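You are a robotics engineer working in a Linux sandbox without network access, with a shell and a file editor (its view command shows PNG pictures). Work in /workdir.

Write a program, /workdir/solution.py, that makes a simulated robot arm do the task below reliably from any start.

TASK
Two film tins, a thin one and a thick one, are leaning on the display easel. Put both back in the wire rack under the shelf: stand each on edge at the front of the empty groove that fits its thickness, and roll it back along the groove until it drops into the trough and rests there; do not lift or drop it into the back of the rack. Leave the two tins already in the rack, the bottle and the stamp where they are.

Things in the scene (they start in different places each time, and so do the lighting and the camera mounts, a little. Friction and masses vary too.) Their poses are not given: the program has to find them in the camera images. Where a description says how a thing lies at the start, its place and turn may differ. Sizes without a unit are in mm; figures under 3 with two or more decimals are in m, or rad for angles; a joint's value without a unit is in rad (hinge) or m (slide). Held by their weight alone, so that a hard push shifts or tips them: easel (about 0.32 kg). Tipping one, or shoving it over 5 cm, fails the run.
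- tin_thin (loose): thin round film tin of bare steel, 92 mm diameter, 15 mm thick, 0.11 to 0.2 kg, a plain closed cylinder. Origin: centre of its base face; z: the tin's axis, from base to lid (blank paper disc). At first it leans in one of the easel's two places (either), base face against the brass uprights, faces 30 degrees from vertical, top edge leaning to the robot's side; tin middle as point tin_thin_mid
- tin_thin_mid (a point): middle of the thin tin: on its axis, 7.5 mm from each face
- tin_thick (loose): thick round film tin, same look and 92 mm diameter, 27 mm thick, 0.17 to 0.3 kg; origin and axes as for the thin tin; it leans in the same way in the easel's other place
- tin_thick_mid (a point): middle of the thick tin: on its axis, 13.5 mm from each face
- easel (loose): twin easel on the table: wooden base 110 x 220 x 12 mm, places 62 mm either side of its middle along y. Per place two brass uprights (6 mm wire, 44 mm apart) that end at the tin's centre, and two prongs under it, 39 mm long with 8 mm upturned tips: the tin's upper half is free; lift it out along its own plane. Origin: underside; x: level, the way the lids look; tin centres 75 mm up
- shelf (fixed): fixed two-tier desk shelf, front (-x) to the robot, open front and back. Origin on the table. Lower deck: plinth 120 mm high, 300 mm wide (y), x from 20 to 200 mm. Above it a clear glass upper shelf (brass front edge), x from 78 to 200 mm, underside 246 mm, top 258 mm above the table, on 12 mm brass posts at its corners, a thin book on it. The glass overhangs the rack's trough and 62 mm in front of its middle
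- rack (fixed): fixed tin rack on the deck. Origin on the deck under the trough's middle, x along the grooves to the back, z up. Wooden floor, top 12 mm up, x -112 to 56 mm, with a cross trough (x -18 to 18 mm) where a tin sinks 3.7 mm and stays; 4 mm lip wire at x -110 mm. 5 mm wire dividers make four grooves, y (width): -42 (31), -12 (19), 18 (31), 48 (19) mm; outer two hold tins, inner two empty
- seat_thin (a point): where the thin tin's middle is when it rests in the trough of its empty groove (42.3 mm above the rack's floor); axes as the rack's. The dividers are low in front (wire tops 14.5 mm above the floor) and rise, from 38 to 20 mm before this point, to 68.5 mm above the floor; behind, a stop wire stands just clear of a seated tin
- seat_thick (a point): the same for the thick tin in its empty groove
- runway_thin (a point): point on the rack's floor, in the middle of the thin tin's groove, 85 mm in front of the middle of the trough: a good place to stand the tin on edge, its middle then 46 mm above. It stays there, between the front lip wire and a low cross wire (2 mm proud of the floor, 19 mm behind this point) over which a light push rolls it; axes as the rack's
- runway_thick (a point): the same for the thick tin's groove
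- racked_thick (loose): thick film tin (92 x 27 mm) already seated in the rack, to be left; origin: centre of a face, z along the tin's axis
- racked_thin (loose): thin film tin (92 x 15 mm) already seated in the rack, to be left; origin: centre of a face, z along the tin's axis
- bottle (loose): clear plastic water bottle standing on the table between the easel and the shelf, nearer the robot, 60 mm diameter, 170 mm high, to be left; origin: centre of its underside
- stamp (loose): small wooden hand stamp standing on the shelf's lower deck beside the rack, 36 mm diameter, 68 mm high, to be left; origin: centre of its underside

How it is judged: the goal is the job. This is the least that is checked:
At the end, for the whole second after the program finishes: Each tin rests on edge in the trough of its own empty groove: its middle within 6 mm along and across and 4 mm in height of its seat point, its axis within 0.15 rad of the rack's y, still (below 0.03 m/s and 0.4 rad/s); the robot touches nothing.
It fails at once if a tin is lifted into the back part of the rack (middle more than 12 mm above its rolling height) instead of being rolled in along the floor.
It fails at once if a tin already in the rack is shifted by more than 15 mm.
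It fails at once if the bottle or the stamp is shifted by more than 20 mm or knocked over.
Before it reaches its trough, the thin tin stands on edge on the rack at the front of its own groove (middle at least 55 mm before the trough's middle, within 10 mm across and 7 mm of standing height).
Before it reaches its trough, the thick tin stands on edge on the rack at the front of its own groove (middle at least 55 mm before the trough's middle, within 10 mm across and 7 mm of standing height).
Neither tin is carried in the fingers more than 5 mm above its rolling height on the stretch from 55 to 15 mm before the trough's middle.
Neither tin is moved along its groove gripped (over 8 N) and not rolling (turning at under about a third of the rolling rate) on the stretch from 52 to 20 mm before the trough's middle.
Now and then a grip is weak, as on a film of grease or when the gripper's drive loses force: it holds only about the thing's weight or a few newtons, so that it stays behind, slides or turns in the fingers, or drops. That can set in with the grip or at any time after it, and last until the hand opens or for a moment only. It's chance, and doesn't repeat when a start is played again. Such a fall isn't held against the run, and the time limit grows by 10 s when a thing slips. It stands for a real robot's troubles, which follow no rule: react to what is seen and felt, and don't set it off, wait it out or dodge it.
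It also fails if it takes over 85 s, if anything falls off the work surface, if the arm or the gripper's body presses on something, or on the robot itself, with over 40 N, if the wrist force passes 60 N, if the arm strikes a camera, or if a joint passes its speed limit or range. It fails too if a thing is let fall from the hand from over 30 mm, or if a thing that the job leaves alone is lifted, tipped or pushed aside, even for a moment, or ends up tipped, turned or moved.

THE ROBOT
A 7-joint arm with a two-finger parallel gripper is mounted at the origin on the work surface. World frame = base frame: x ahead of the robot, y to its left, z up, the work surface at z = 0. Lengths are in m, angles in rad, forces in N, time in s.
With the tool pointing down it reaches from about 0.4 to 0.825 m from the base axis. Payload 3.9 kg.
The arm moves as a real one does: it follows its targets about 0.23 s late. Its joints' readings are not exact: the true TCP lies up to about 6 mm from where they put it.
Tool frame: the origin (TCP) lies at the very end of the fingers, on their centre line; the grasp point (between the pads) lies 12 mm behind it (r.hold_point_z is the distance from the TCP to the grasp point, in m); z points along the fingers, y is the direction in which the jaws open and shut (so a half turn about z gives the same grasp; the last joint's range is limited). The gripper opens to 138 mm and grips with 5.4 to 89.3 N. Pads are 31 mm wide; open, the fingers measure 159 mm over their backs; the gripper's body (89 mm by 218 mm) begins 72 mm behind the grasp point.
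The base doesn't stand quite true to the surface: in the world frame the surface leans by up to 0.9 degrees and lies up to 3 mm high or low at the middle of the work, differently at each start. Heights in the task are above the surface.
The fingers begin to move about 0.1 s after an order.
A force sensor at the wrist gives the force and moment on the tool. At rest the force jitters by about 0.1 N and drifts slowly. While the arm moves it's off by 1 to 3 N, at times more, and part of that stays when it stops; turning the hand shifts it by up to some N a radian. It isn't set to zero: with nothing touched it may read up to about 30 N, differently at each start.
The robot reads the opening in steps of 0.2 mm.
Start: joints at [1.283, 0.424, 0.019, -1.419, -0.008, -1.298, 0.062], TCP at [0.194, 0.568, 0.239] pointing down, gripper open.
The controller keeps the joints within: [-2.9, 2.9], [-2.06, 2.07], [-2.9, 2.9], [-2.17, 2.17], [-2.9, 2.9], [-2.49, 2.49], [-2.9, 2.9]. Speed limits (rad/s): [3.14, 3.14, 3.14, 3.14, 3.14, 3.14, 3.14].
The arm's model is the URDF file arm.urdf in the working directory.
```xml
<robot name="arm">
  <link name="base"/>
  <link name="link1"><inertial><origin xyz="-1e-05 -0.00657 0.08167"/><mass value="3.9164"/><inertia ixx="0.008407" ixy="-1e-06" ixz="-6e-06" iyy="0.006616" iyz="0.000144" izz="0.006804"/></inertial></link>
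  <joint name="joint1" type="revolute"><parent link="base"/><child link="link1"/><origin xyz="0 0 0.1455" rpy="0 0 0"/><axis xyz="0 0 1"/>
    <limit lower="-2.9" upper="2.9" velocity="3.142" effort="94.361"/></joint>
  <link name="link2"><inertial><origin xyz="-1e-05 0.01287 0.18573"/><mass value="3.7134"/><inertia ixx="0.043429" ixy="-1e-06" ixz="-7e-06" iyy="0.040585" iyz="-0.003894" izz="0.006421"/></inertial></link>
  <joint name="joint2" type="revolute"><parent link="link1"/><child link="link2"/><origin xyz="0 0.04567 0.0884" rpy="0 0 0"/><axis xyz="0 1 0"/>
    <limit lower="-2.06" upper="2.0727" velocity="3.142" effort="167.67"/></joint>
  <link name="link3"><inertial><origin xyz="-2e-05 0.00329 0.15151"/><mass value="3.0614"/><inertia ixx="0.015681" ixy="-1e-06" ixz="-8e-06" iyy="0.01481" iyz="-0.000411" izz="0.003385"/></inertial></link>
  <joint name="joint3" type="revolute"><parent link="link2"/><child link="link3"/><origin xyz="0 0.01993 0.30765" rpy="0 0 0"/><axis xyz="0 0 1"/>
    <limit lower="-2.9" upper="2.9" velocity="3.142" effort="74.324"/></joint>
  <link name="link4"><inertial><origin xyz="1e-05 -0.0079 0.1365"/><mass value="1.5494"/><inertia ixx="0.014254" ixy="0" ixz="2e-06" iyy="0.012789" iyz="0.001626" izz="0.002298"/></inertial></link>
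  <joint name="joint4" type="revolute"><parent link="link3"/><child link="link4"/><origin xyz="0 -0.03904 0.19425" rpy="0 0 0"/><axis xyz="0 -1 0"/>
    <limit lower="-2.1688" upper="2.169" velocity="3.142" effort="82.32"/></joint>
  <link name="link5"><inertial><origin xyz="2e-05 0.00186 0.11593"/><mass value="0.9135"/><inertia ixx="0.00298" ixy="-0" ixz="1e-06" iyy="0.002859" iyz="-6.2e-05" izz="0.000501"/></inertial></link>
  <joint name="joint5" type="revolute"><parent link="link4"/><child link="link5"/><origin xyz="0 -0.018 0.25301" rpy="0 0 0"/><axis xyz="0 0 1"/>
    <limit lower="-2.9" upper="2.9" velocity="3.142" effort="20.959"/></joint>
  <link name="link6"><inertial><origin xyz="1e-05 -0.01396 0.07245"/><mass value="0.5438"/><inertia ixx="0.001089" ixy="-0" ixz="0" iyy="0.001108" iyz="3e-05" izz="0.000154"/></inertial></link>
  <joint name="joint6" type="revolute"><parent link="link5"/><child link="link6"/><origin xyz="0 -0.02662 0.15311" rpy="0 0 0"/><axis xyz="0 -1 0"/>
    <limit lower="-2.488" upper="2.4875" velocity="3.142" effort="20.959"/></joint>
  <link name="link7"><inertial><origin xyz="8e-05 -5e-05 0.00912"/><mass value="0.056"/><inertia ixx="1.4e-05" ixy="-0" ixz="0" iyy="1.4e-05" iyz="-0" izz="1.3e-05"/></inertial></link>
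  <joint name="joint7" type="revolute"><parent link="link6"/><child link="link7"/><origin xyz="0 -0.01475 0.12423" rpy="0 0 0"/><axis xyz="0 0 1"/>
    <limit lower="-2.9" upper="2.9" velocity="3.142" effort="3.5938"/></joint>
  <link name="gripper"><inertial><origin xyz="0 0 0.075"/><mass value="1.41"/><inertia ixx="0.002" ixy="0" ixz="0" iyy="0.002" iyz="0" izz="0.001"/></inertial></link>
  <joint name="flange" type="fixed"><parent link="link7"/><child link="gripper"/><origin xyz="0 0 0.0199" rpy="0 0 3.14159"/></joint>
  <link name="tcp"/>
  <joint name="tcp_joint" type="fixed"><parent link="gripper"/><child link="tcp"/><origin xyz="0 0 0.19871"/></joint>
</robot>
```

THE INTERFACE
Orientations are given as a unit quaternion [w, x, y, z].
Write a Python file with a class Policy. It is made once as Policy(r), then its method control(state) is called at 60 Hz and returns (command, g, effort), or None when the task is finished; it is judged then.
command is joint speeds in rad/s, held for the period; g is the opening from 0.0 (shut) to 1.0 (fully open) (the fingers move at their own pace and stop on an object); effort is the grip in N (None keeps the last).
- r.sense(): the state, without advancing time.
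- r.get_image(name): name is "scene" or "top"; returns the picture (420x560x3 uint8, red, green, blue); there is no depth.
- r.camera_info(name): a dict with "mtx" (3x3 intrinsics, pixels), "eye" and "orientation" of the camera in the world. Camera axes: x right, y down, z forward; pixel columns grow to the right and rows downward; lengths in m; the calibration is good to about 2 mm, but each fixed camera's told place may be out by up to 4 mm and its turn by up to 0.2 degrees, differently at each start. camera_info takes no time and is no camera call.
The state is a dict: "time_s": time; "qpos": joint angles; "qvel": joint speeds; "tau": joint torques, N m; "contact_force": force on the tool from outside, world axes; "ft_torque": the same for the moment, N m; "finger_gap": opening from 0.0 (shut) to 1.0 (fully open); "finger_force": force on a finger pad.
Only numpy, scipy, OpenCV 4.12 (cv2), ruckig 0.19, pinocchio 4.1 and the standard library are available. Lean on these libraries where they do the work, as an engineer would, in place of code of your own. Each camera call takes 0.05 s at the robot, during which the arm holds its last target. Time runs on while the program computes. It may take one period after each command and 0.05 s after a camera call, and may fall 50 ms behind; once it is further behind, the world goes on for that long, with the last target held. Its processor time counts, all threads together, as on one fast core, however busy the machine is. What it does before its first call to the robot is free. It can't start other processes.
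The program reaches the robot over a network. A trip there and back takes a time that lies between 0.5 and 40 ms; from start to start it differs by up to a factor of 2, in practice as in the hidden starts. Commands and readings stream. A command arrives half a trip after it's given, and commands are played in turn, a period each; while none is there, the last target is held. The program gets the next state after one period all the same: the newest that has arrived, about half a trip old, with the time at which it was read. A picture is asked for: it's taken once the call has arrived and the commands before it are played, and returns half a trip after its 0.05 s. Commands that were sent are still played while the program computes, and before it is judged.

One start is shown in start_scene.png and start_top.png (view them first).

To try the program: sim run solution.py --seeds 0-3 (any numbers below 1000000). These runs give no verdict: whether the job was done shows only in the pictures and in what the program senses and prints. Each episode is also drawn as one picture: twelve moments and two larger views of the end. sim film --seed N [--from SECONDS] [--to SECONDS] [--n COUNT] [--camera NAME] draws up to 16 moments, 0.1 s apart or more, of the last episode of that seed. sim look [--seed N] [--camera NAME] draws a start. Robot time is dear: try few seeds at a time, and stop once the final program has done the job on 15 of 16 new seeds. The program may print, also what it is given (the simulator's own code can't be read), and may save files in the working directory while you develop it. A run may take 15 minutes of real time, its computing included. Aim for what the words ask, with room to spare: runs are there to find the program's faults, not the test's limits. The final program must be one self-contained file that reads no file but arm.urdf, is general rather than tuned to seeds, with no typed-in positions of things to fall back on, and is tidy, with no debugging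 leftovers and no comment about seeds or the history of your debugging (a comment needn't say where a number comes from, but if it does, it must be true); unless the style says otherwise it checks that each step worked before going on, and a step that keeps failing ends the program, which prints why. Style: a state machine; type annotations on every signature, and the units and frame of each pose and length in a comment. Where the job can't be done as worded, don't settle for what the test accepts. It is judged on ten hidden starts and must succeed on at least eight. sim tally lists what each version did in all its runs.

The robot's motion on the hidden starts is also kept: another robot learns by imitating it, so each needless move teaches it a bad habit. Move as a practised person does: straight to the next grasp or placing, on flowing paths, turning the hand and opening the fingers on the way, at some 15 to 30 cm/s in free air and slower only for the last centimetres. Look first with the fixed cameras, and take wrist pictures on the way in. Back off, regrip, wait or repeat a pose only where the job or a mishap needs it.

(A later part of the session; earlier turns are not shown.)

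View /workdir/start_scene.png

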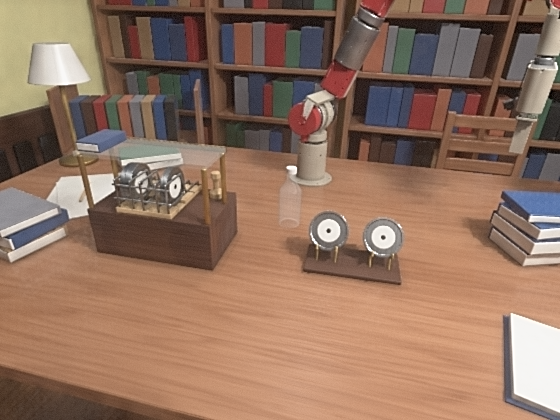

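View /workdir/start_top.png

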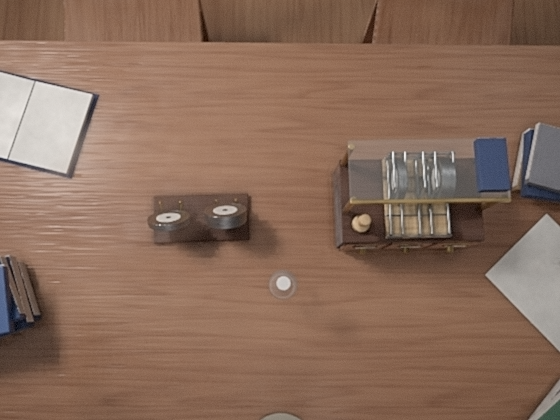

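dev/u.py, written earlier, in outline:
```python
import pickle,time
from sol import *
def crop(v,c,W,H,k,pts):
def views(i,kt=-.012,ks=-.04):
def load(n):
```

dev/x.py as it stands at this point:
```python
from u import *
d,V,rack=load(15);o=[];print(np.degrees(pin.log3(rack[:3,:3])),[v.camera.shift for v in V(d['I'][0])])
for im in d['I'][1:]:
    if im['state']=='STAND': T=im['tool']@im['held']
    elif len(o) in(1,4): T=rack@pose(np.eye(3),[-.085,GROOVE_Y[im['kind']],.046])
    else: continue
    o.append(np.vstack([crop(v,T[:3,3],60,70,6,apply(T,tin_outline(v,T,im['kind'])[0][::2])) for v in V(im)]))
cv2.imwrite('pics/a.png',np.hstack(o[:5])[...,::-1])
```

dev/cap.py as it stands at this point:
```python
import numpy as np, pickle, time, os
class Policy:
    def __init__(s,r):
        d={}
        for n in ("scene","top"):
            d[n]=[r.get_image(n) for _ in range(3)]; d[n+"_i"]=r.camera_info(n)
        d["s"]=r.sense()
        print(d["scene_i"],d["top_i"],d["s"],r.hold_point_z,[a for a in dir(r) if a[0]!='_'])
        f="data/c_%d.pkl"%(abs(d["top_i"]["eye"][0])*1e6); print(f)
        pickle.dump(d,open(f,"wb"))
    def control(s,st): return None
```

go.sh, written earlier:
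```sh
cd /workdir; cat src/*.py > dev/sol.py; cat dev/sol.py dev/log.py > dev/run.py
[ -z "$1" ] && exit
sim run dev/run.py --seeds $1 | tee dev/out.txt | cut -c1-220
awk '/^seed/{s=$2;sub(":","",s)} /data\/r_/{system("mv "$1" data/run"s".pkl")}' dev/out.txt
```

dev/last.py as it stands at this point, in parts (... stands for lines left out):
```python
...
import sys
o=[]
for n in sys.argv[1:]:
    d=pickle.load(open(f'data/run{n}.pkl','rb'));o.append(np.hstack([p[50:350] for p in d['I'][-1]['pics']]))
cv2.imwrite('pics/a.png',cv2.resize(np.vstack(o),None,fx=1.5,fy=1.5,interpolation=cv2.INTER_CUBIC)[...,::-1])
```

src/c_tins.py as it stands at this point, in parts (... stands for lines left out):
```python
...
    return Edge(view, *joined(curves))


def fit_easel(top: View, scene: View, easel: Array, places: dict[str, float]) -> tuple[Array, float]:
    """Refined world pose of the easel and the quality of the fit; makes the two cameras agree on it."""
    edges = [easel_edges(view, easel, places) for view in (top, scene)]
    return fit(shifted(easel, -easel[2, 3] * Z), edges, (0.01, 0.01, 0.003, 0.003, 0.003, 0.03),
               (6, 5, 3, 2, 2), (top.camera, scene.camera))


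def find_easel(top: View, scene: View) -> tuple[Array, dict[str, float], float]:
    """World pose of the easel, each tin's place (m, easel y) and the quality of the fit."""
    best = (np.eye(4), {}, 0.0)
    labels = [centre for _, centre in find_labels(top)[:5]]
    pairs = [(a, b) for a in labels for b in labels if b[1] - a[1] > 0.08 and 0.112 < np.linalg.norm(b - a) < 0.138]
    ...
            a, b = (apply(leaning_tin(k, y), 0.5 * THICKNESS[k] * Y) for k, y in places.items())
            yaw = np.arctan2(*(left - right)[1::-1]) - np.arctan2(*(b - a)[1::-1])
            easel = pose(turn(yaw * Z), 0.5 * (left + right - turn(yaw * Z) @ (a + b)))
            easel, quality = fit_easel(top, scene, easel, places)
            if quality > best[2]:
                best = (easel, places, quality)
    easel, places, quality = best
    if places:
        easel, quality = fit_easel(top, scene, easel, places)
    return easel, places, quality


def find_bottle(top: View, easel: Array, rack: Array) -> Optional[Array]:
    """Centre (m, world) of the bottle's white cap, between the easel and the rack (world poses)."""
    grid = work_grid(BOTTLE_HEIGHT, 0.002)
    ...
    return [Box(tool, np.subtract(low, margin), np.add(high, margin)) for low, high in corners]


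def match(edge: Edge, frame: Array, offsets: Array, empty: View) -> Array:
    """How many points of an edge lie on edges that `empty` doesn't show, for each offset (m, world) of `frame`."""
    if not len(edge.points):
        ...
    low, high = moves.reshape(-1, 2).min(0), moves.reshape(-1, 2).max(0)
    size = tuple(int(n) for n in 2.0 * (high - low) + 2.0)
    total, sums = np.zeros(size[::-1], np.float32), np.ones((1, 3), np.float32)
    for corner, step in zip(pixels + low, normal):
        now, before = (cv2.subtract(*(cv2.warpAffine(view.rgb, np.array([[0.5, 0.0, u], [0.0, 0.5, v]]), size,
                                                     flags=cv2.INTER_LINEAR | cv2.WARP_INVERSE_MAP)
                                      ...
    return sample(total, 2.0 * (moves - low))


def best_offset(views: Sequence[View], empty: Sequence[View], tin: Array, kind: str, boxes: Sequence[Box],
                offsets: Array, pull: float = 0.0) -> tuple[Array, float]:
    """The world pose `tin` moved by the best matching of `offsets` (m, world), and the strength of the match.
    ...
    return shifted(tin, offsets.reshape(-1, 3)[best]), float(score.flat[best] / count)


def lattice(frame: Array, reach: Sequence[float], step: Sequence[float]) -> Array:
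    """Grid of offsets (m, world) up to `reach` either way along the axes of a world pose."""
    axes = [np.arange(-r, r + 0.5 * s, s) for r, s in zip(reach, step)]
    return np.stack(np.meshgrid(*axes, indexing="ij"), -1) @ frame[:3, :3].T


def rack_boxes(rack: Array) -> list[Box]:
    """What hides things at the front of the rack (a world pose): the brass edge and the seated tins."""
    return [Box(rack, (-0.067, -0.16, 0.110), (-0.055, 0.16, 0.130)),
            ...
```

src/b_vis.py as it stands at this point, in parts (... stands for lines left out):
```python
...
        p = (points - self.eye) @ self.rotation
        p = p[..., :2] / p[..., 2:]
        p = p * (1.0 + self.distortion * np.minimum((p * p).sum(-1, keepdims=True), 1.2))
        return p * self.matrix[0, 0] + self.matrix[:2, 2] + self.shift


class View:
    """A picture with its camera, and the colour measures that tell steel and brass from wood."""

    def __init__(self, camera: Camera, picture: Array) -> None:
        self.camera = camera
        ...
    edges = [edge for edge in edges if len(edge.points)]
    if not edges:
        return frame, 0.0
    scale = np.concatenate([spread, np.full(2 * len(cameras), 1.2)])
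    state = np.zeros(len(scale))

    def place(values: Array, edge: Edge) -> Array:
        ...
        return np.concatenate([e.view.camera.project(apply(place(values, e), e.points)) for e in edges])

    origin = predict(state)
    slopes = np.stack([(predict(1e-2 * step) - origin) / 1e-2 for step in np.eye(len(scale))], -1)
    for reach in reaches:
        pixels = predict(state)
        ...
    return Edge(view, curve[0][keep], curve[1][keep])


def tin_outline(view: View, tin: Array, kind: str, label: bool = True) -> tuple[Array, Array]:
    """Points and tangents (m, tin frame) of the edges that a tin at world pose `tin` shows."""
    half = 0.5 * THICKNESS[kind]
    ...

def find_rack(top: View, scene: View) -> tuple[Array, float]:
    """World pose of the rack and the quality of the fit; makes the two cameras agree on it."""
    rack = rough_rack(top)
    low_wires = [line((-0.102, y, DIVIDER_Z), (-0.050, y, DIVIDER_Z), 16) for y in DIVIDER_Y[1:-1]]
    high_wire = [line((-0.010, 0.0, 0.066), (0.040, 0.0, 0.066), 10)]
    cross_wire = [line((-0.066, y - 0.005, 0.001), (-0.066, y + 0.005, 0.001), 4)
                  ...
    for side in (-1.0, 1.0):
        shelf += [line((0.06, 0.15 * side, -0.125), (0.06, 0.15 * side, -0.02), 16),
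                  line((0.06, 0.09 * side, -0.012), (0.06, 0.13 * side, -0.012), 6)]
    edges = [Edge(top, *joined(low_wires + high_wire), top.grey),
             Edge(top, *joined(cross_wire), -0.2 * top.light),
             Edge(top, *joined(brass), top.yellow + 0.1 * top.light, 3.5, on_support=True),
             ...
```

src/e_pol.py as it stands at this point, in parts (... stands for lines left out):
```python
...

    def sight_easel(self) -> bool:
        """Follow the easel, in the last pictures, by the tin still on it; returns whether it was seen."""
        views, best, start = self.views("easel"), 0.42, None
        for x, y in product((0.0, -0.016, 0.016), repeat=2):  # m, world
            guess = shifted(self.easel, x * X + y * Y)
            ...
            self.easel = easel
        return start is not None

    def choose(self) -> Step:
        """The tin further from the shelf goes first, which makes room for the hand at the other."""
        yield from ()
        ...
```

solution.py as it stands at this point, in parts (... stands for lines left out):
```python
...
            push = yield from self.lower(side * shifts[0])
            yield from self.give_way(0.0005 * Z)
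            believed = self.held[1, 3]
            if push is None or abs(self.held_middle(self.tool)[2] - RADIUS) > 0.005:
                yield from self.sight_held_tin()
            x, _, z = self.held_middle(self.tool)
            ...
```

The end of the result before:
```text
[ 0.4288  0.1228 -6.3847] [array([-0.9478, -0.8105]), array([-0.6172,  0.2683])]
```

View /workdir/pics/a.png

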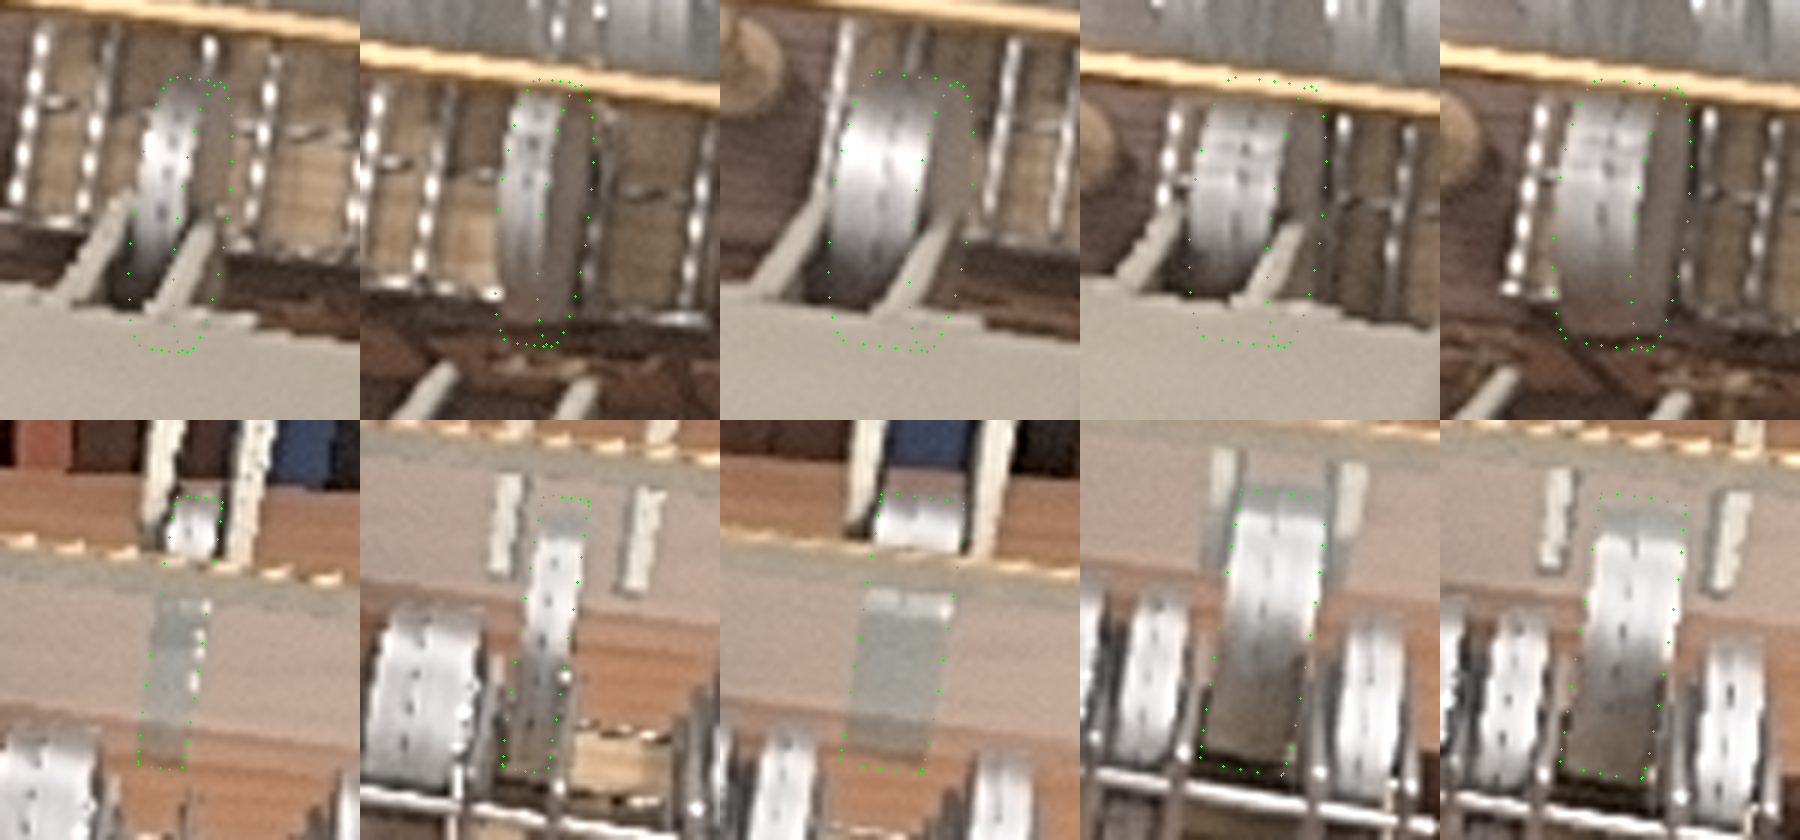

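```bash
cd /workdir; sed -i 's/if push is None or abs(self.held_middle(self.tool)\[2\] - RADIUS) > 0.005:/if push is None or not -0.009 < self.held_middle(self.tool)[2] - RADIUS < 0.005:/' src/e_pol.py; sh dev/go.sh; grep -v '#DBG' dev/sol.py > solution.py; awk 'length>120' solution.py
for s in 100-103 104-107; do sim run solution.py --seeds $s; done | tee dev/final.txt | sed "s,peaks.*limit),," | grep -v printed
```

```text
seed 100: ran (30.97 s, 0.64 s of it while the program computed)
  : {'wrist_N': 5.36, 'joint_speed': 0.49}
    The thick tin slipped from the fingers in CARRY.
    Both tins rest in the trough.
seed 101: ran (27.71 s, 0.54 s of it while the program computed)
  : {'wrist_N': 5.1, 'joint_speed': 0.54}
    Both tins rest in the trough.
seed 102: ran (29.05 s, 0.54 s of it while the program computed)
  : {'wrist_N': 7.04, 'joint_speed': 0.49}
    Both tins rest in the trough.
seed 103: ran (28.04 s, 0.61 s of it while the program computed)
  : {'wrist_N': 11.87, 'joint_speed': 0.44}
    Stopped in CHECK: 5 tries with the thin tin didn't work.
seed 100 drawn, picture: /workdir/pics/film_41_100.png
seed 101 drawn, picture: /workdir/pics/film_41_101.png
seed 102 drawn, picture: /workdir/pics/film_41_102.png
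seed 103 drawn, picture: /workdir/pics/film_41_103.png
4 run
seed 104: ran (27.4 s, 0.53 s of it while the program computed)
  : {'wrist_N': 5.45, 'joint_speed': 0.46}
    Both tins rest in the trough.
seed 105: ran (22.46 s, 0.85 s of it while the program computed)
  : {'wrist_N': 12.77, 'joint_speed': 0.4}
    Stopped in STAND: the thin tin won't go down into its groove.
seed 106: ran (26.89 s, 0.49 s of it while the program computed)
  : {'wrist_N': 7.27, 'joint_speed': 0.44}
    Both tins rest in the trough.
seed 107: ran (27.82 s, 0.53 s of it while the program computed)
  : {'wrist_N': 5.52, 'joint_speed': 0.44}
    Both tins rest in the trough.
seed 104 drawn, picture: /workdir/pics/film_45_104.png
seed 105 drawn, picture: /workdir/pics/film_45_105.png
seed 106 drawn, picture: /workdir/pics/film_45_106.png
seed 107 drawn, picture: /workdir/pics/film_45_107.png
4 run
```

```bash
cd /workdir; sh dev/go.sh 103-103; sh dev/go.sh 105-105; cat > dev/x.py <<'E'
from u import *
import sol,sys
f0=sol.fit;E=[]
def f(fr,e,*a): E[:]=e;return f0(fr,e,*a)
sol.fit=f
o=[]
for n in sys.argv[1:]:
    d,V,rack=load(n);vs=V(d['I'][0]);print(rack[:3,3],np.degrees(pin.log3(rack[:3,:3])),[v.camera.shift for v in vs],f.state[:12])
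    r=[crop(v,rack[:3,3],190,140,4,np.concatenate([apply(nudged(rack,f.state[6:]) if e.on_support else rack,e.points) for e in E if e.view.camera is v.camera])) for v in vs]
    r.append(np.vstack([crop(v,apply(rack,[-.07,0,.04]),90,70,4,[]) for v in V(d['I'][-1])]));o.append(np.hstack(r))
cv2.imwrite('pics/a.png',np.vstack(o)[...,::-1])
E
python3 dev/x.py 103 105
```

View /workdir/pics/a.png

```text
seed 103: ran (28.23 s, 0.55 s of it while the program computed)
  : {'wrist_N': 11.87, 'joint_speed': 0.44}
  printed:
    survey 0.67 0.66 [ 0.6078 -0.1558  0.1291] [0.5571 0.1671 0.0005] [ 0.404 -0.002  0.17 ]
    swing 0.0 0.05
    route (0.02, 0.03, 0.012) 0.183 0.239
    route (0.02, 0.03, 0.012) 0.364 0.342
    seen [-3. -4.  2.] 0.44
    touch [-17.5611   1.4729  14.3956] [-1.9436  0.1887  7.8984]
    seen [-1. -0.  0.] 0.45
    touch [-16.1758   2.7246  14.4955] [-1.0647  0.3544  6.2893]
    seen [-2.  -0.4 -1. ] 0.46
    touch [-11.0623  -3.2934  13.4962] [-1.5271 -0.0576  6.8112]
    seen [-3.  -0.4  0. ] 0.44
    touch [-0.2256  6.7092 -0.4036] [-2.8906  0.6224  4.676 ]
    groove [ 0.385 -0.085  0.348 -0.052  0.325 -0.043]
    seat 16 [0.99 0.81 0.84]
    groove [ 0.219 -0.085  0.366 -0.046  0.397 -0.02 ]
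    seat 0 [0.65 0.52 0.61]
    groove [ 0.166 -0.085  0.357 -0.047  0.438 -0.022]
    seat 0 [0.64 0.51 0.62]
    groove [ 0.148 -0.085  0.348 -0.045  0.442 -0.025]
    seat 0 [0.64 0.51 0.62]
    groove [ 0.164 -0.085  0.351 -0.047  0.441 -0.025]
    seat 0 [0.64 0.51 0.61]
    Stopped in CHECK: 5 tries with the thin tin didn't work.
1 run
seed 105: ran (22.65 s, 0.72 s of it while the program computed)
  : {'wrist_N': 13.19, 'joint_speed': 0.4}
  printed:
    survey 0.61 0.54 [0.6224 0.2021 0.1281] [ 0.5219 -0.1783 -0.0001] [0.422 0.022 0.17 ]
    swing 0.0 0.05
    route (0.02, 0.03, 0.012) 0.233 0.239
    route (0.02, 0.03, 0.012) 0.288 0.274
    seen [ 1.  -0.4 20. ] 0.57
    touch [-7.3395  0.0851 14.4557] [-2.1183 -1.3231  6.7233]
    seen [-2.  -0.4 -3. ] 0.53
    touch [-10.3781  -1.3845  11.4835] [-1.3787 -0.1913  6.5663]
    seen [-1.   0.4 -3. ] 0.53
    touch [-10.8081   0.2358   8.5407] [-2.8208 -4.6384  6.0379]
    seen [-3. -0.  0.] 0.56
    touch [-8.415  -3.4993  8.495 ] [-1.7628 -0.6736  6.9509]
    seen [-0.   0.4  0. ] 0.48
    touch [-23.4746   4.6922  22.6158] [-1.9196 -1.0625  8.9537]
    seen [10.   0.4 -5. ] 0.57
    touch [-21.1148   3.1332  17.4598] [-3.3768 -1.427   7.5593]
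    seen [-2.   0.8  1. ] 0.59
    Stopped in STAND: the thin tin won't go down into its groove.
1 run
[ 0.6078 -0.1558  0.1291] [0.0139 0.152  5.0101] [array([ 0.6764, -0.7402]), array([0.5524, 0.6183])] [-0.006   0.0004 -0.0029  0.0004  0.0026 -0.0173 -0.0001 -0.0159  0.      0.      0.     -0.    ]
[0.6224 0.2021 0.1281] [ 0.0397  0.2858 -0.095 ] [array([-2.5144, -2.0634]), array([-1.5709,  0.821 ])] [-0.0116 -0.0049 -0.0039  0.0007  0.005  -0.0017  0.0008 -0.0013  0.      0.      0.      0.0003]
```

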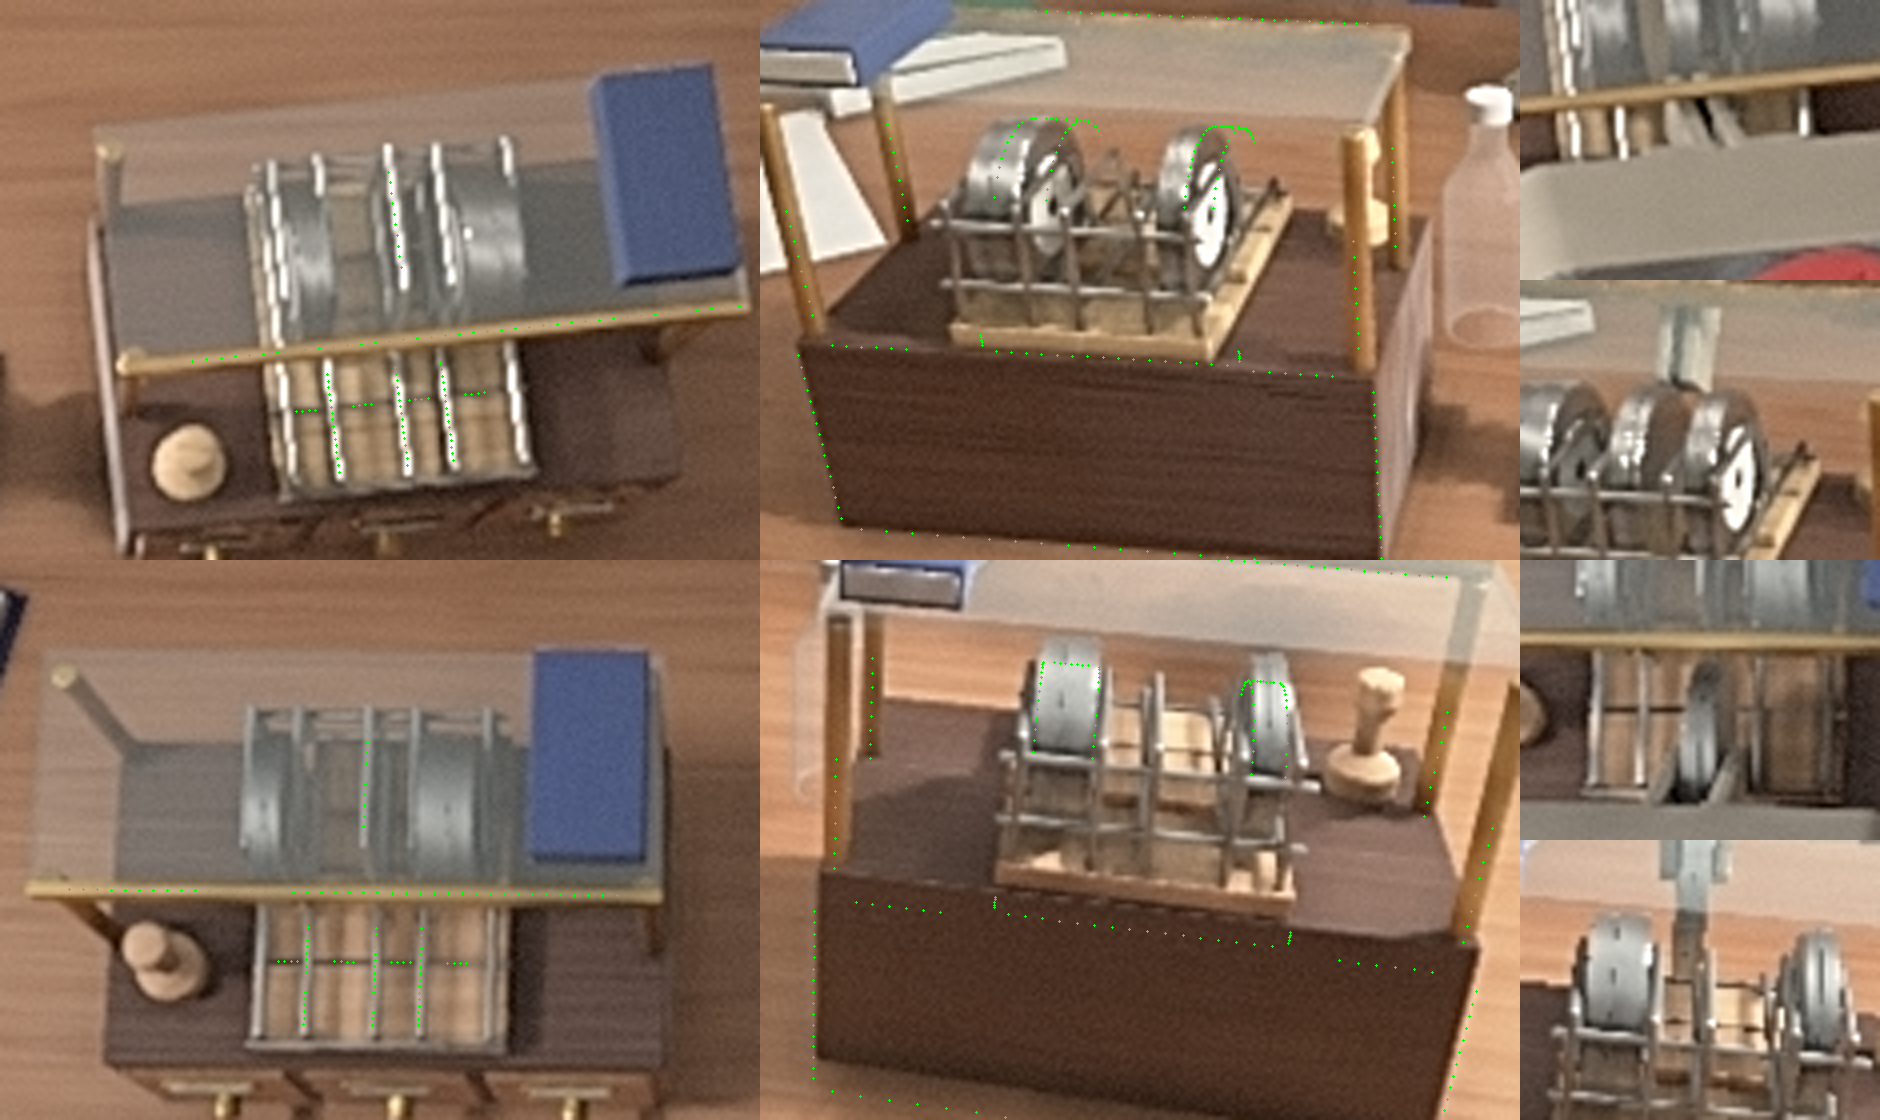

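```bash
cd /workdir; sed -i 's/^        print(d\["scene_i"\].*//; s/range(3)/range(1)/' dev/cap.py; sim run dev/cap.py --seeds 20-43 > dev/out.txt; awk '/^seed/{s=$2;sub(":","",s)} /data\/c_/{system("mv "$1" data/s"s".pkl")}' dev/out.txt
python3 - <<'E'
import pickle
for n in (8,9,10,11,12,13,14,15,103,105):
    d=pickle.load(open(f'data/run{n}.pkl','rb'));p=d['I'][0]['pics']
    pickle.dump({'top':[p[0]],'scene':[p[1]],'top_i':d['info']['top'],'scene_i':d['info']['scene']},open(f'data/s{n}.pkl','wb'))
s=open('src/b_vis.py').read();c=open('src/c_tins.py').read()
def cut(t,a,b):
    i=t.index(a);j=t.index(b,i);return t[:i]+t[j:],t[i:j]
c,m=cut(c,"def match(","def best_offset");c,l=cut(c,"def lattice(","def rack_boxes")
m=m.replace("empty: View)","empty: Optional[View] = None)")
a=m.index("    for corner, step in")
m=m[:a]+'''
    def patch(view: View, corner: Array) -> Array:
        return cv2.warpAffine(view.rgb, np.column_stack([0.5 * np.eye(2), corner]), size,
                              flags=cv2.INTER_LINEAR | cv2.WARP_INVERSE_MAP)

    for pixel, step in zip(pixels + low, normal):
        rise = patch(edge.view, pixel + step) - patch(edge.view, pixel - step)
        squared = cv2.transform(rise ** 2, sums)
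        if empty is not None:
            new = rise - patch(empty, pixel + step) + patch(empty, pixel - step)
            squared = np.minimum(squared, 2.0 * cv2.transform(new ** 2, sums))
        total += 1.0 - 25.0 / (np.sqrt(squared) + 25.0)
    return sample(total, 2.0 * (moves - low))


'''
s=s.replace("def tin_outline(",l+m+"def tin_outline(")
s=s.replace('''np.full(2 * len(cameras), 1.2)])
    state = np.zeros(len(scale))''','''np.full(2 * len(cameras), 1.6)])
    state = np.concatenate([np.zeros(len(spread)), *(camera.shift / scale[-1] for camera in cameras)])''').replace("predict(1e-2 * step)","predict(state + 1e-2 * step)")
s=s.replace('''self.matrix[:2, 2] + self.shift
''','''self.matrix[:2, 2] + self.shift

    def align(self, point: Array, offset: Array) -> None:
        """Shift the picture so that `point` is expected where it was found, `offset` away (both m, world)."""
        self.shift = self.shift + self.project(point + offset) - self.project(point)
''')
s=s.replace("    rack = rough_rack(top)\n","    top.camera.shift = scene.camera.shift = np.zeros(2)\n    rack = rough_rack(top)\n")
a=s.index("    edges = [Edge(top, *joined(low_wires")
s=s[:a]+'''    above = [Edge(top, *joined(low_wires + high_wire), top.grey),
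             Edge(top, *joined(cross_wire), -0.2 * top.light),
             Edge(top, *joined(brass), top.yellow + 0.1 * top.light, 3.5, on_support=True)]
    rack, _ = fit(rack, above, (0.02, 0.02, 0.0, 0.0, 0.0, 0.05) + (0.0,) * 6, (4, 3, 2))

    # The two cameras may disagree by several pixels, and the rack needn't be in the middle of the shelf.
    own = Edge(scene, *joined(floor + [seated_outline(scene, rack, kind, y) for kind, y in RACKED_Y.items()]))
    support = [Edge(scene, *joined(shelf), on_support=True),
               Edge(scene, *joined(posts), 0.5 * (scene.yellow - scene.grey), 5.0, on_support=True)]
    offsets = lattice(rack, (0.0, 0.030, 0.030), (0.001,) * 3)[0]
    own_score, support_score = match(own, rack, offsets), match(support[0], rack, offsets)
    across, up = np.unravel_index(np.argmax(own_score + support_score.max(0)), own_score.shape)
    scene.camera.align(rack[:3, 3], offsets[across, up])
    for edge in support:
        edge.points = edge.points + (offsets[support_score[:, up].argmax(), up] - offsets[across, up]) @ rack[:3, :3]
    spread = (0.02, 0.02, 0.003, 0.006, 0.006, 0.05) + (0.002, 0.01, 0.0, 0.0, 0.0, 0.002)
    return fit(rack, above + support + [own], spread, (3, 3, 2, 2), (top.camera, scene.camera))


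'''
c=c.replace('''    return fit(shifted(easel, -easel[2, 3] * Z), edges, (0.01, 0.01, 0.003, 0.003, 0.003, 0.03),
               (6, 5, 3, 2, 2), (top.camera, scene.camera))''','''    return fit(easel, edges, (0.01, 0.01, 0.002, 0.003, 0.003, 0.03), (6, 5, 3, 2, 2), (top.camera, scene.camera))''')
a=c.index("    best = (np.eye(4), {}, 0.0)");b=c.index("def find_bottle")
c=c[:a]+'''    top.camera.shift = scene.camera.shift = np.zeros(2)
    found = [(np.eye(4), {}, 0.0, np.zeros(2), np.zeros(2))]
    labels = [centre for _, centre in find_labels(top)[:5]]
    pairs = [(a, b) for a in labels for b in labels if b[1] - a[1] > 0.08 and 0.112 < np.linalg.norm(b - a) < 0.138]
    for (right, left), kinds in product(pairs[:3], (("thin", "thick"), ("thick", "thin"))):
        places = dict(zip(kinds, PLACE_Y))
        a, b = (apply(leaning_tin(k, y), 0.5 * THICKNESS[k] * Y) for k, y in places.items())
        yaw = np.arctan2(*(left - right)[1::-1]) - np.arctan2(*(b - a)[1::-1])
        easel = pose(turn(yaw * Z), 0.5 * (left + right - turn(yaw * Z) @ (a + b)))
        top.camera.shift = scene.camera.shift = np.zeros(2)
        offsets = lattice(easel, (0.0, 0.024, 0.024), (0.001,) * 3).reshape(-1, 3)
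        scene.camera.align(left, offsets[match(easel_edges(scene, easel, places), easel, offsets).argmax()])
        easel, quality = fit_easel(top, scene, easel, places)
        found.append((easel, places, quality, top.camera.shift, scene.camera.shift))
    easel, places, quality, top.camera.shift, scene.camera.shift = max(found, key=lambda item: item[2])
    return easel, places, quality


'''+c[b:]
c=c.replace('''places: dict[str, float]) -> tuple[Array, float]:
    """Refined world pose of the easel and the quality of the fit; makes the two cameras agree on it."""''','''places: dict[str, float],
              cameras: Sequence[Camera] = ()) -> tuple[Array, float]:
    """Refined world pose of the easel and the quality of the fit; makes `cameras` agree on it."""''').replace("(6, 5, 3, 2, 2), (top.camera, scene.camera))","(6, 5, 3, 2, 2), cameras)").replace("fit_easel(top, scene, easel, places)","fit_easel(top, scene, easel, places, (top.camera, scene.camera))")
open('src/b_vis.py','w').write(s);open('src/c_tins.py','w').write(c)
p=open('src/e_pol.py').read()
a=p.index('        views, best, start = self.views("easel")');b=p.index("    def choose(")
p=p[:a]+'''        views, start, best = self.views("easel"), self.easel, 0.0
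        for x, y in product((0.0, -0.016, 0.016), repeat=2):  # m, world
            easel, quality = fit_easel(*views, shifted(start, x * X + y * Y), self.places)
            if quality > max(best, 0.42):
                self.easel, best = easel, quality
            if best > 0.52:
                break
        print("easel", best, x, y)  #DBG
        return best > 0.0

'''+p[b:]
open('src/e_pol.py','w').write(p)
E
sh dev/go.sh; cat > dev/all.py <<'E'
from u import *
import sol,glob
f0=sol.fit;E=[];Q=[]
def f(fr,e,*a): E[:]=e;r=f0(fr,e,*a);Q.append(round(r[1],2));return r
sol.fit=f;o=[];o2=[]
for n in sorted(int(x[6:-4]) for x in glob.glob('data/s*.pkl')):
    t0=time.process_time();t,s=views(n,*DISTORTION.values());r,q=find_rack(t,s);sh=np.r_[t.camera.shift,s.camera.shift].round(1)
    qs=[]
    for e in (E[0],E[1],E[-1]):
        tg,nn,w=e.search(r,2);qs.append(np.mean(w*np.exp(-((tg-e.view.camera.project(apply(r,e.points)))**2).sum(1))))
    o.append(crop(s,apply(r,[0,0,.03]),92,80,3,apply(r,E[-1].points[::2])))
    t,s=views(n,*DISTORTION.values());Q.clear();e,pl,q2=find_easel(t,s);b=find_bottle(t,e,r)
    print(n,r[:3,3].round(3),np.degrees(pin.log3(r[:3,:3])).round(1),sh,'%.2f'%q,np.round(qs,2),'|',e[:3,3].round(3),Q,b if b is None else b[:2],'%.2f'%(time.process_time()-t0))
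    o2.append(crop(t,(e[:3,3]*.6+b*.4),184,110,2,np.r_[apply(e,easel_edges(t,e,pl).points[::4]),[b]])[:,44:-44])
for nm,o in(('a',o),('b',o2)): cv2.imwrite(f'pics/{nm}.png',np.vstack([np.hstack(o[i:i+7]) for i in range(0,42,7)])[...,::-1])
E
OMP_NUM_THREADS=1 python3 dev/all.py
```

View /workdir/pics/a.png

```text
0 [0.626 0.24  0.136] [ 0.3 -0.  -6.7] [-0.9 -2.5 -0.4 -2.5] 0.75 [0.79 0.88 0.68] | [ 0.507 -0.181  0.001] [0.44, 0.68] [ 0.376 -0.012] 0.35
1 [ 0.664 -0.194  0.128] [0.1 0.1 6.9] [-2.2 -0.2 -1.9  1.4] 0.68 [0.66 0.   0.8 ] | [0.554 0.253 0.   ] [0.6, 0.35] [ 0.438 -0.016] 0.32
2 [0.639 0.172 0.131] [ 0.5  0.1 -5.7] [-0.8 -3.8  0.4  0.1] 0.74 [0.84 0.98 0.65] | [ 0.533 -0.168 -0.   ] [0.69, 0.39, 0.69, 0.36] [ 0.398 -0.024] 0.37
3 [ 0.6   -0.187  0.13 ] [0.1 0.1 1.3] [ 0.5 -0.4  0.2  1. ] 0.74 [0.82 1.   0.6 ] | [ 0.505  0.22  -0.   ] [0.43, 0.6] [0.386 0.014] 0.32
4 [0.637 0.17  0.133] [ 0.   0.2 -6.1] [ 0.3 -1.1  0.2 -0.8] 0.75 [0.84 0.94 0.67] | [ 0.546 -0.264  0.001] [0.63, 0.35, 0.63, 0.39] [0.44  0.022] 0.36
5 [ 0.643 -0.226  0.13 ] [ 0.2 -0.1 -2.6] [-0.6  0.7 -1.4  1. ] 0.70 [0.81 0.81 0.65] | [0.562 0.193 0.   ] [0.44, 0.7] [ 0.374 -0.054] 0.34
6 [0.683 0.141 0.132] [-0.1  0.1 -1.4] [-0.2  0.1  0.1 -0. ] 0.76 [0.73 0.29 0.73] | [ 0.485 -0.169  0.001] [0.58, 0.36, 0.58, 0.37, 0.58, 0.36] [0.436 0.022] 0.42
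7 [ 0.635 -0.182  0.131] [ 0.2  0.1 -3.5] [-0.1 -0.5 -0.4  0.5] 0.71 [0.82 0.9  0.6 ] | [0.556 0.239 0.001] [0.45, 0.73, 0.45, 0.73, 0.45, 0.73] [0.38 0.01] 0.46
8 [0.612 0.245 0.131] [-0.1 -0.   3.5] [0.3 1.  0.3 0.9] 0.75 [0.84 0.67 0.65] | [ 0.557 -0.165 -0.   ] [0.41, 0.66] [ 0.374 -0.026] 0.33
9 [ 0.697 -0.15   0.131] [-0.   0.3  3.8] [ 0.4 -2.1  0.3  0. ] 0.74 [0.87 0.79 0.61] | [0.551 0.245 0.001] [0.7, 0.44] [ 0.396 -0.002] 0.31
10 [0.654 0.188 0.132] [ 0.1  0.3 -5. ] [ 0.4 -0.7  0.9 -0.3] 0.75 [0.79 0.97 0.69] | [ 0.545 -0.25  -0.   ] [0.64, 0.36] [0.396 0.   ] 0.33
11 [0.628 0.178 0.13 ] [-0.1 -0.2 -6.5] [-0.5 -0.3 -0.7  0.9] 0.74 [0.88 0.95 0.58] | [ 0.468 -0.203 -0.   ] [0.68, 0.41, 0.28, 0.29] [0.386 0.038] 0.38
12 [ 0.674 -0.218  0.133] [-0.3 -0.1 -4.1] [ 0.4  0.9 -0.3 -0.2] 0.70 [0.81 0.86 0.59] | [0.476 0.197 0.   ] [0.45, 0.68, 0.32, 0.27] [ 0.402 -0.01 ] 0.37
13 [ 0.567 -0.191  0.131] [ 0.2  0.4 -3.3] [ 0.2 -1.9  0.6 -0.3] 0.73 [0.85 0.1  0.64] | [0.526 0.257 0.001] [0.43, 0.6] [0.44  0.034] 0.32
14 [ 0.66  -0.217  0.132] [-0.1  0.1  5.7] [-0.1  1.1 -0.9 -0.2] 0.70 [0.81 0.55 0.59] | [ 0.486  0.174 -0.   ] [0.41, 0.66] [ 0.388 -0.008] 0.31
15 [0.653 0.202 0.131] [ 0.4  0.1 -6.4] [-1.  -1.  -0.6  0.5] 0.74 [0.87 0.52 0.56] | [ 0.504 -0.185 -0.001] [0.68, 0.37] [ 0.41  -0.012] 0.33
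20 [ 0.621 -0.216  0.134] [-0.4  0.1  0.7] [ 0.8  0.5 -0.3 -1. ] 0.75 [0.81 0.82 0.56] | [0.463 0.255 0.001] [0.42, 0.7, 0.48, 0.7] [0.37 0.05] 0.38
21 [0.657 0.192 0.132] [-0.1  0.5 -5.7] [-1.8 -2.5 -0.9 -0.8] 0.81 [0.82 0.92 0.72] | [ 0.485 -0.142  0.002] [0.37, 0.65] [0.386 0.018] 0.32
22 [ 0.656 -0.123  0.132] [-0.1  0.2  2.1] [1.5 0.  1.3 0.3] 0.71 [0.75 0.53 0.62] | [0.445 0.258 0.   ] [0.69, 0.42] [ 0.406 -0.002] 0.31
23 [0.626 0.163 0.132] [-0.2 -0.1 -5.3] [ 1.3 -1.3  1.  -0.7] 0.79 [0.78 0.93 0.71] | [ 0.469 -0.145  0.001] [0.63, 0.39, 0.63, 0.4] [0.396 0.026] 0.36
24 [ 0.597 -0.155  0.131] [ 0.3 -0.2  0.4] [-1.1  0.4 -1.4  0.5] 0.74 [0.84 0.73 0.66] | [0.458 0.247 0.   ] [0.47, 0.71] [ 0.396 -0.018] 0.31
25 [0.6   0.234 0.13 ] [ 0.1  0.  -1.9] [-0.4  0.6 -0.4  1. ] 0.73 [0.82 0.32 0.65] | [ 0.497 -0.196  0.   ] [0.43, 0.66] [ 0.39  -0.018] 0.32
26 [0.608 0.186 0.129] [-0.1  0.   2.7] [1.2 1.1 0.7 1.4] 0.74 [0.85 0.84 0.62] | [ 0.478 -0.267 -0.   ] [0.69, 0.37, 0.69, 0.37] [ 0.42  -0.008] 0.37
27 [ 0.692 -0.168  0.133] [ 0.3 -0.2 -2.1] [ 1.1 -0.3  0.9  0.2] 0.74 [0.82 0.77 0.57] | [0.51  0.22  0.001] [0.42, 0.64] [ 0.386 -0.01 ] 0.32
28 [0.615 0.264 0.134] [ 0.2 -0.2 -6.2] [-0.3  2.1 -1.  -0.3] 0.71 [0.81 0.38 0.64] | [ 0.54  -0.198  0.001] [0.45, 0.63] [ 0.414 -0.05 ] 0.31
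29 [0.655 0.222 0.13 ] [-0.5 -0.1 -3.3] [-0.2  1.5 -1.   1.2] 0.74 [0.81 0.64 0.61] | [ 0.508 -0.272  0.001] [0.68, 0.4] [ 0.402 -0.018] 0.32
30 [0.573 0.267 0.13 ] [-0.3  0.   1.1] [1.2 1.7 0.6 1.3] 0.77 [0.84 0.65 0.78] | [ 0.535 -0.179  0.   ] [0.38, 0.68] [0.416 0.018] 0.34
31 [ 0.614 -0.222  0.134] [ 0.1 -0.   0.1] [-0.4 -0.4 -0.9 -1.4] 0.73 [0.79 0.81 0.53] | [0.518 0.181 0.002] [0.66, 0.42] [0.368 0.02 ] 0.33
32 [ 0.611 -0.195  0.134] [ 0.   0.2 -2.3] [-1.4 -0.1 -1.6 -1.3] 0.71 [0.84 0.63 0.63] | [0.512 0.269 0.001] [0.43, 0.68] [0.402 0.054] 0.32
33 [ 0.642 -0.217  0.132] [-0.2  0.3 -3.3] [ 0.3  0.1  0.2 -0.1] 0.73 [0.81 0.78 0.61] | [0.541 0.183 0.   ] [0.45, 0.72] [ 0.408 -0.03 ] 0.33
34 [0.553 0.281 0.133] [ 0.  -0.1  2.1] [ 0.4  2.3  0.1 -0.2] 0.70 [0.61 0.94 0.64] | [ 0.488 -0.192 -0.   ] [0.43, 0.64] [ 0.432 -0.026] 0.33
35 [ 0.618 -0.266  0.132] [-0.1 -0.   6.6] [-0.9  0.7 -1.6  0.1] 0.70 [0.81 0.7  0.68] | [0.542 0.181 0.001] [0.43, 0.69] [0.394 0.008] 0.32
36 [0.668 0.21  0.131] [ 0.1  0.5 -1.5] [1.  0.4 0.9 0.2] 0.77 [0.84 0.84 0.77] | [ 0.48  -0.242  0.   ] [0.38, 0.55] [ 0.402 -0.002] 0.32
37 [ 0.608 -0.163  0.131] [-0.5  0.   3. ] [ 1.3 -0.5  1.   0.3] 0.58 [0.53 0.57 0.59] | [ 0.554  0.189 -0.001] [0.37, 0.63, 0.35, 0.63, 0.41, 0.61] [0.384 0.014] 0.43
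38 [0.598 0.186 0.132] [-0.2  0.   1.5] [-0.6 -0.5 -0.9 -0. ] 0.76 [0.79 0.9  0.67] | [ 0.516 -0.238  0.002] [0.37, 0.62] [ 0.406 -0.05 ] 0.33
39 [ 0.666 -0.15   0.133] [ 0.3 -0.1 -2.4] [1.2 2.1 0.3 0.5] 0.75 [0.82 0.32 0.65] | [0.525 0.223 0.   ] [0.69, 0.39, 0.69, 0.39] [0.38  0.014] 0.37
40 [ 0.614 -0.264  0.13 ] [-0.2  0.1 -5.3] [-0.4 -0.2 -1.   0.7] 0.69 [0.72 0.68 0.54] | [ 0.48   0.203 -0.001] [0.65, 0.38] [ 0.398 -0.036] 0.31
41 [0.614 0.296 0.133] [-0.1 -0.1  4.1] [-0.2  2.3 -0.7  0. ] 0.67 [0.83 0.39 0.63] | [ 0.496 -0.177  0.001] [0.58, 0.39, 0.46, 0.29] [0.412 0.012] 0.37
42 [0.623 0.237 0.134] [0.4 0.1 2.5] [ 0.2 -0.6  0.3 -1.1] 0.72 [0.78 0.96 0.63] | [ 0.528 -0.167  0.001] [0.53, 0.37] [ 0.372 -0.04 ] 0.30
43 [0.648 0.165 0.134] [-0.1  0.1  4.4] [-0.   0.7 -0.2 -0.9] 0.73 [0.83 0.97 0.53] | [ 0.465 -0.221  0.001] [0.33, 0.54] [ 0.424 -0.012] 0.31
103 [ 0.609 -0.163  0.129] [0.1 0.3 5. ] [-2.5 -0.3 -2.9  0.6] 0.81 [0.87 0.88 0.68] | [ 0.556  0.167 -0.   ] [0.42, 0.66, 0.3, 0.4] [ 0.402 -0.002] 0.36
105 [0.617 0.201 0.135] [-0.   0.2 -0.2] [-2.3 -4.  -1.2 -1.9] 0.80 [0.82 0.98 0.72] | [ 0.521 -0.183  0.002] [0.66, 0.41] [0.42  0.016] 0.32
```

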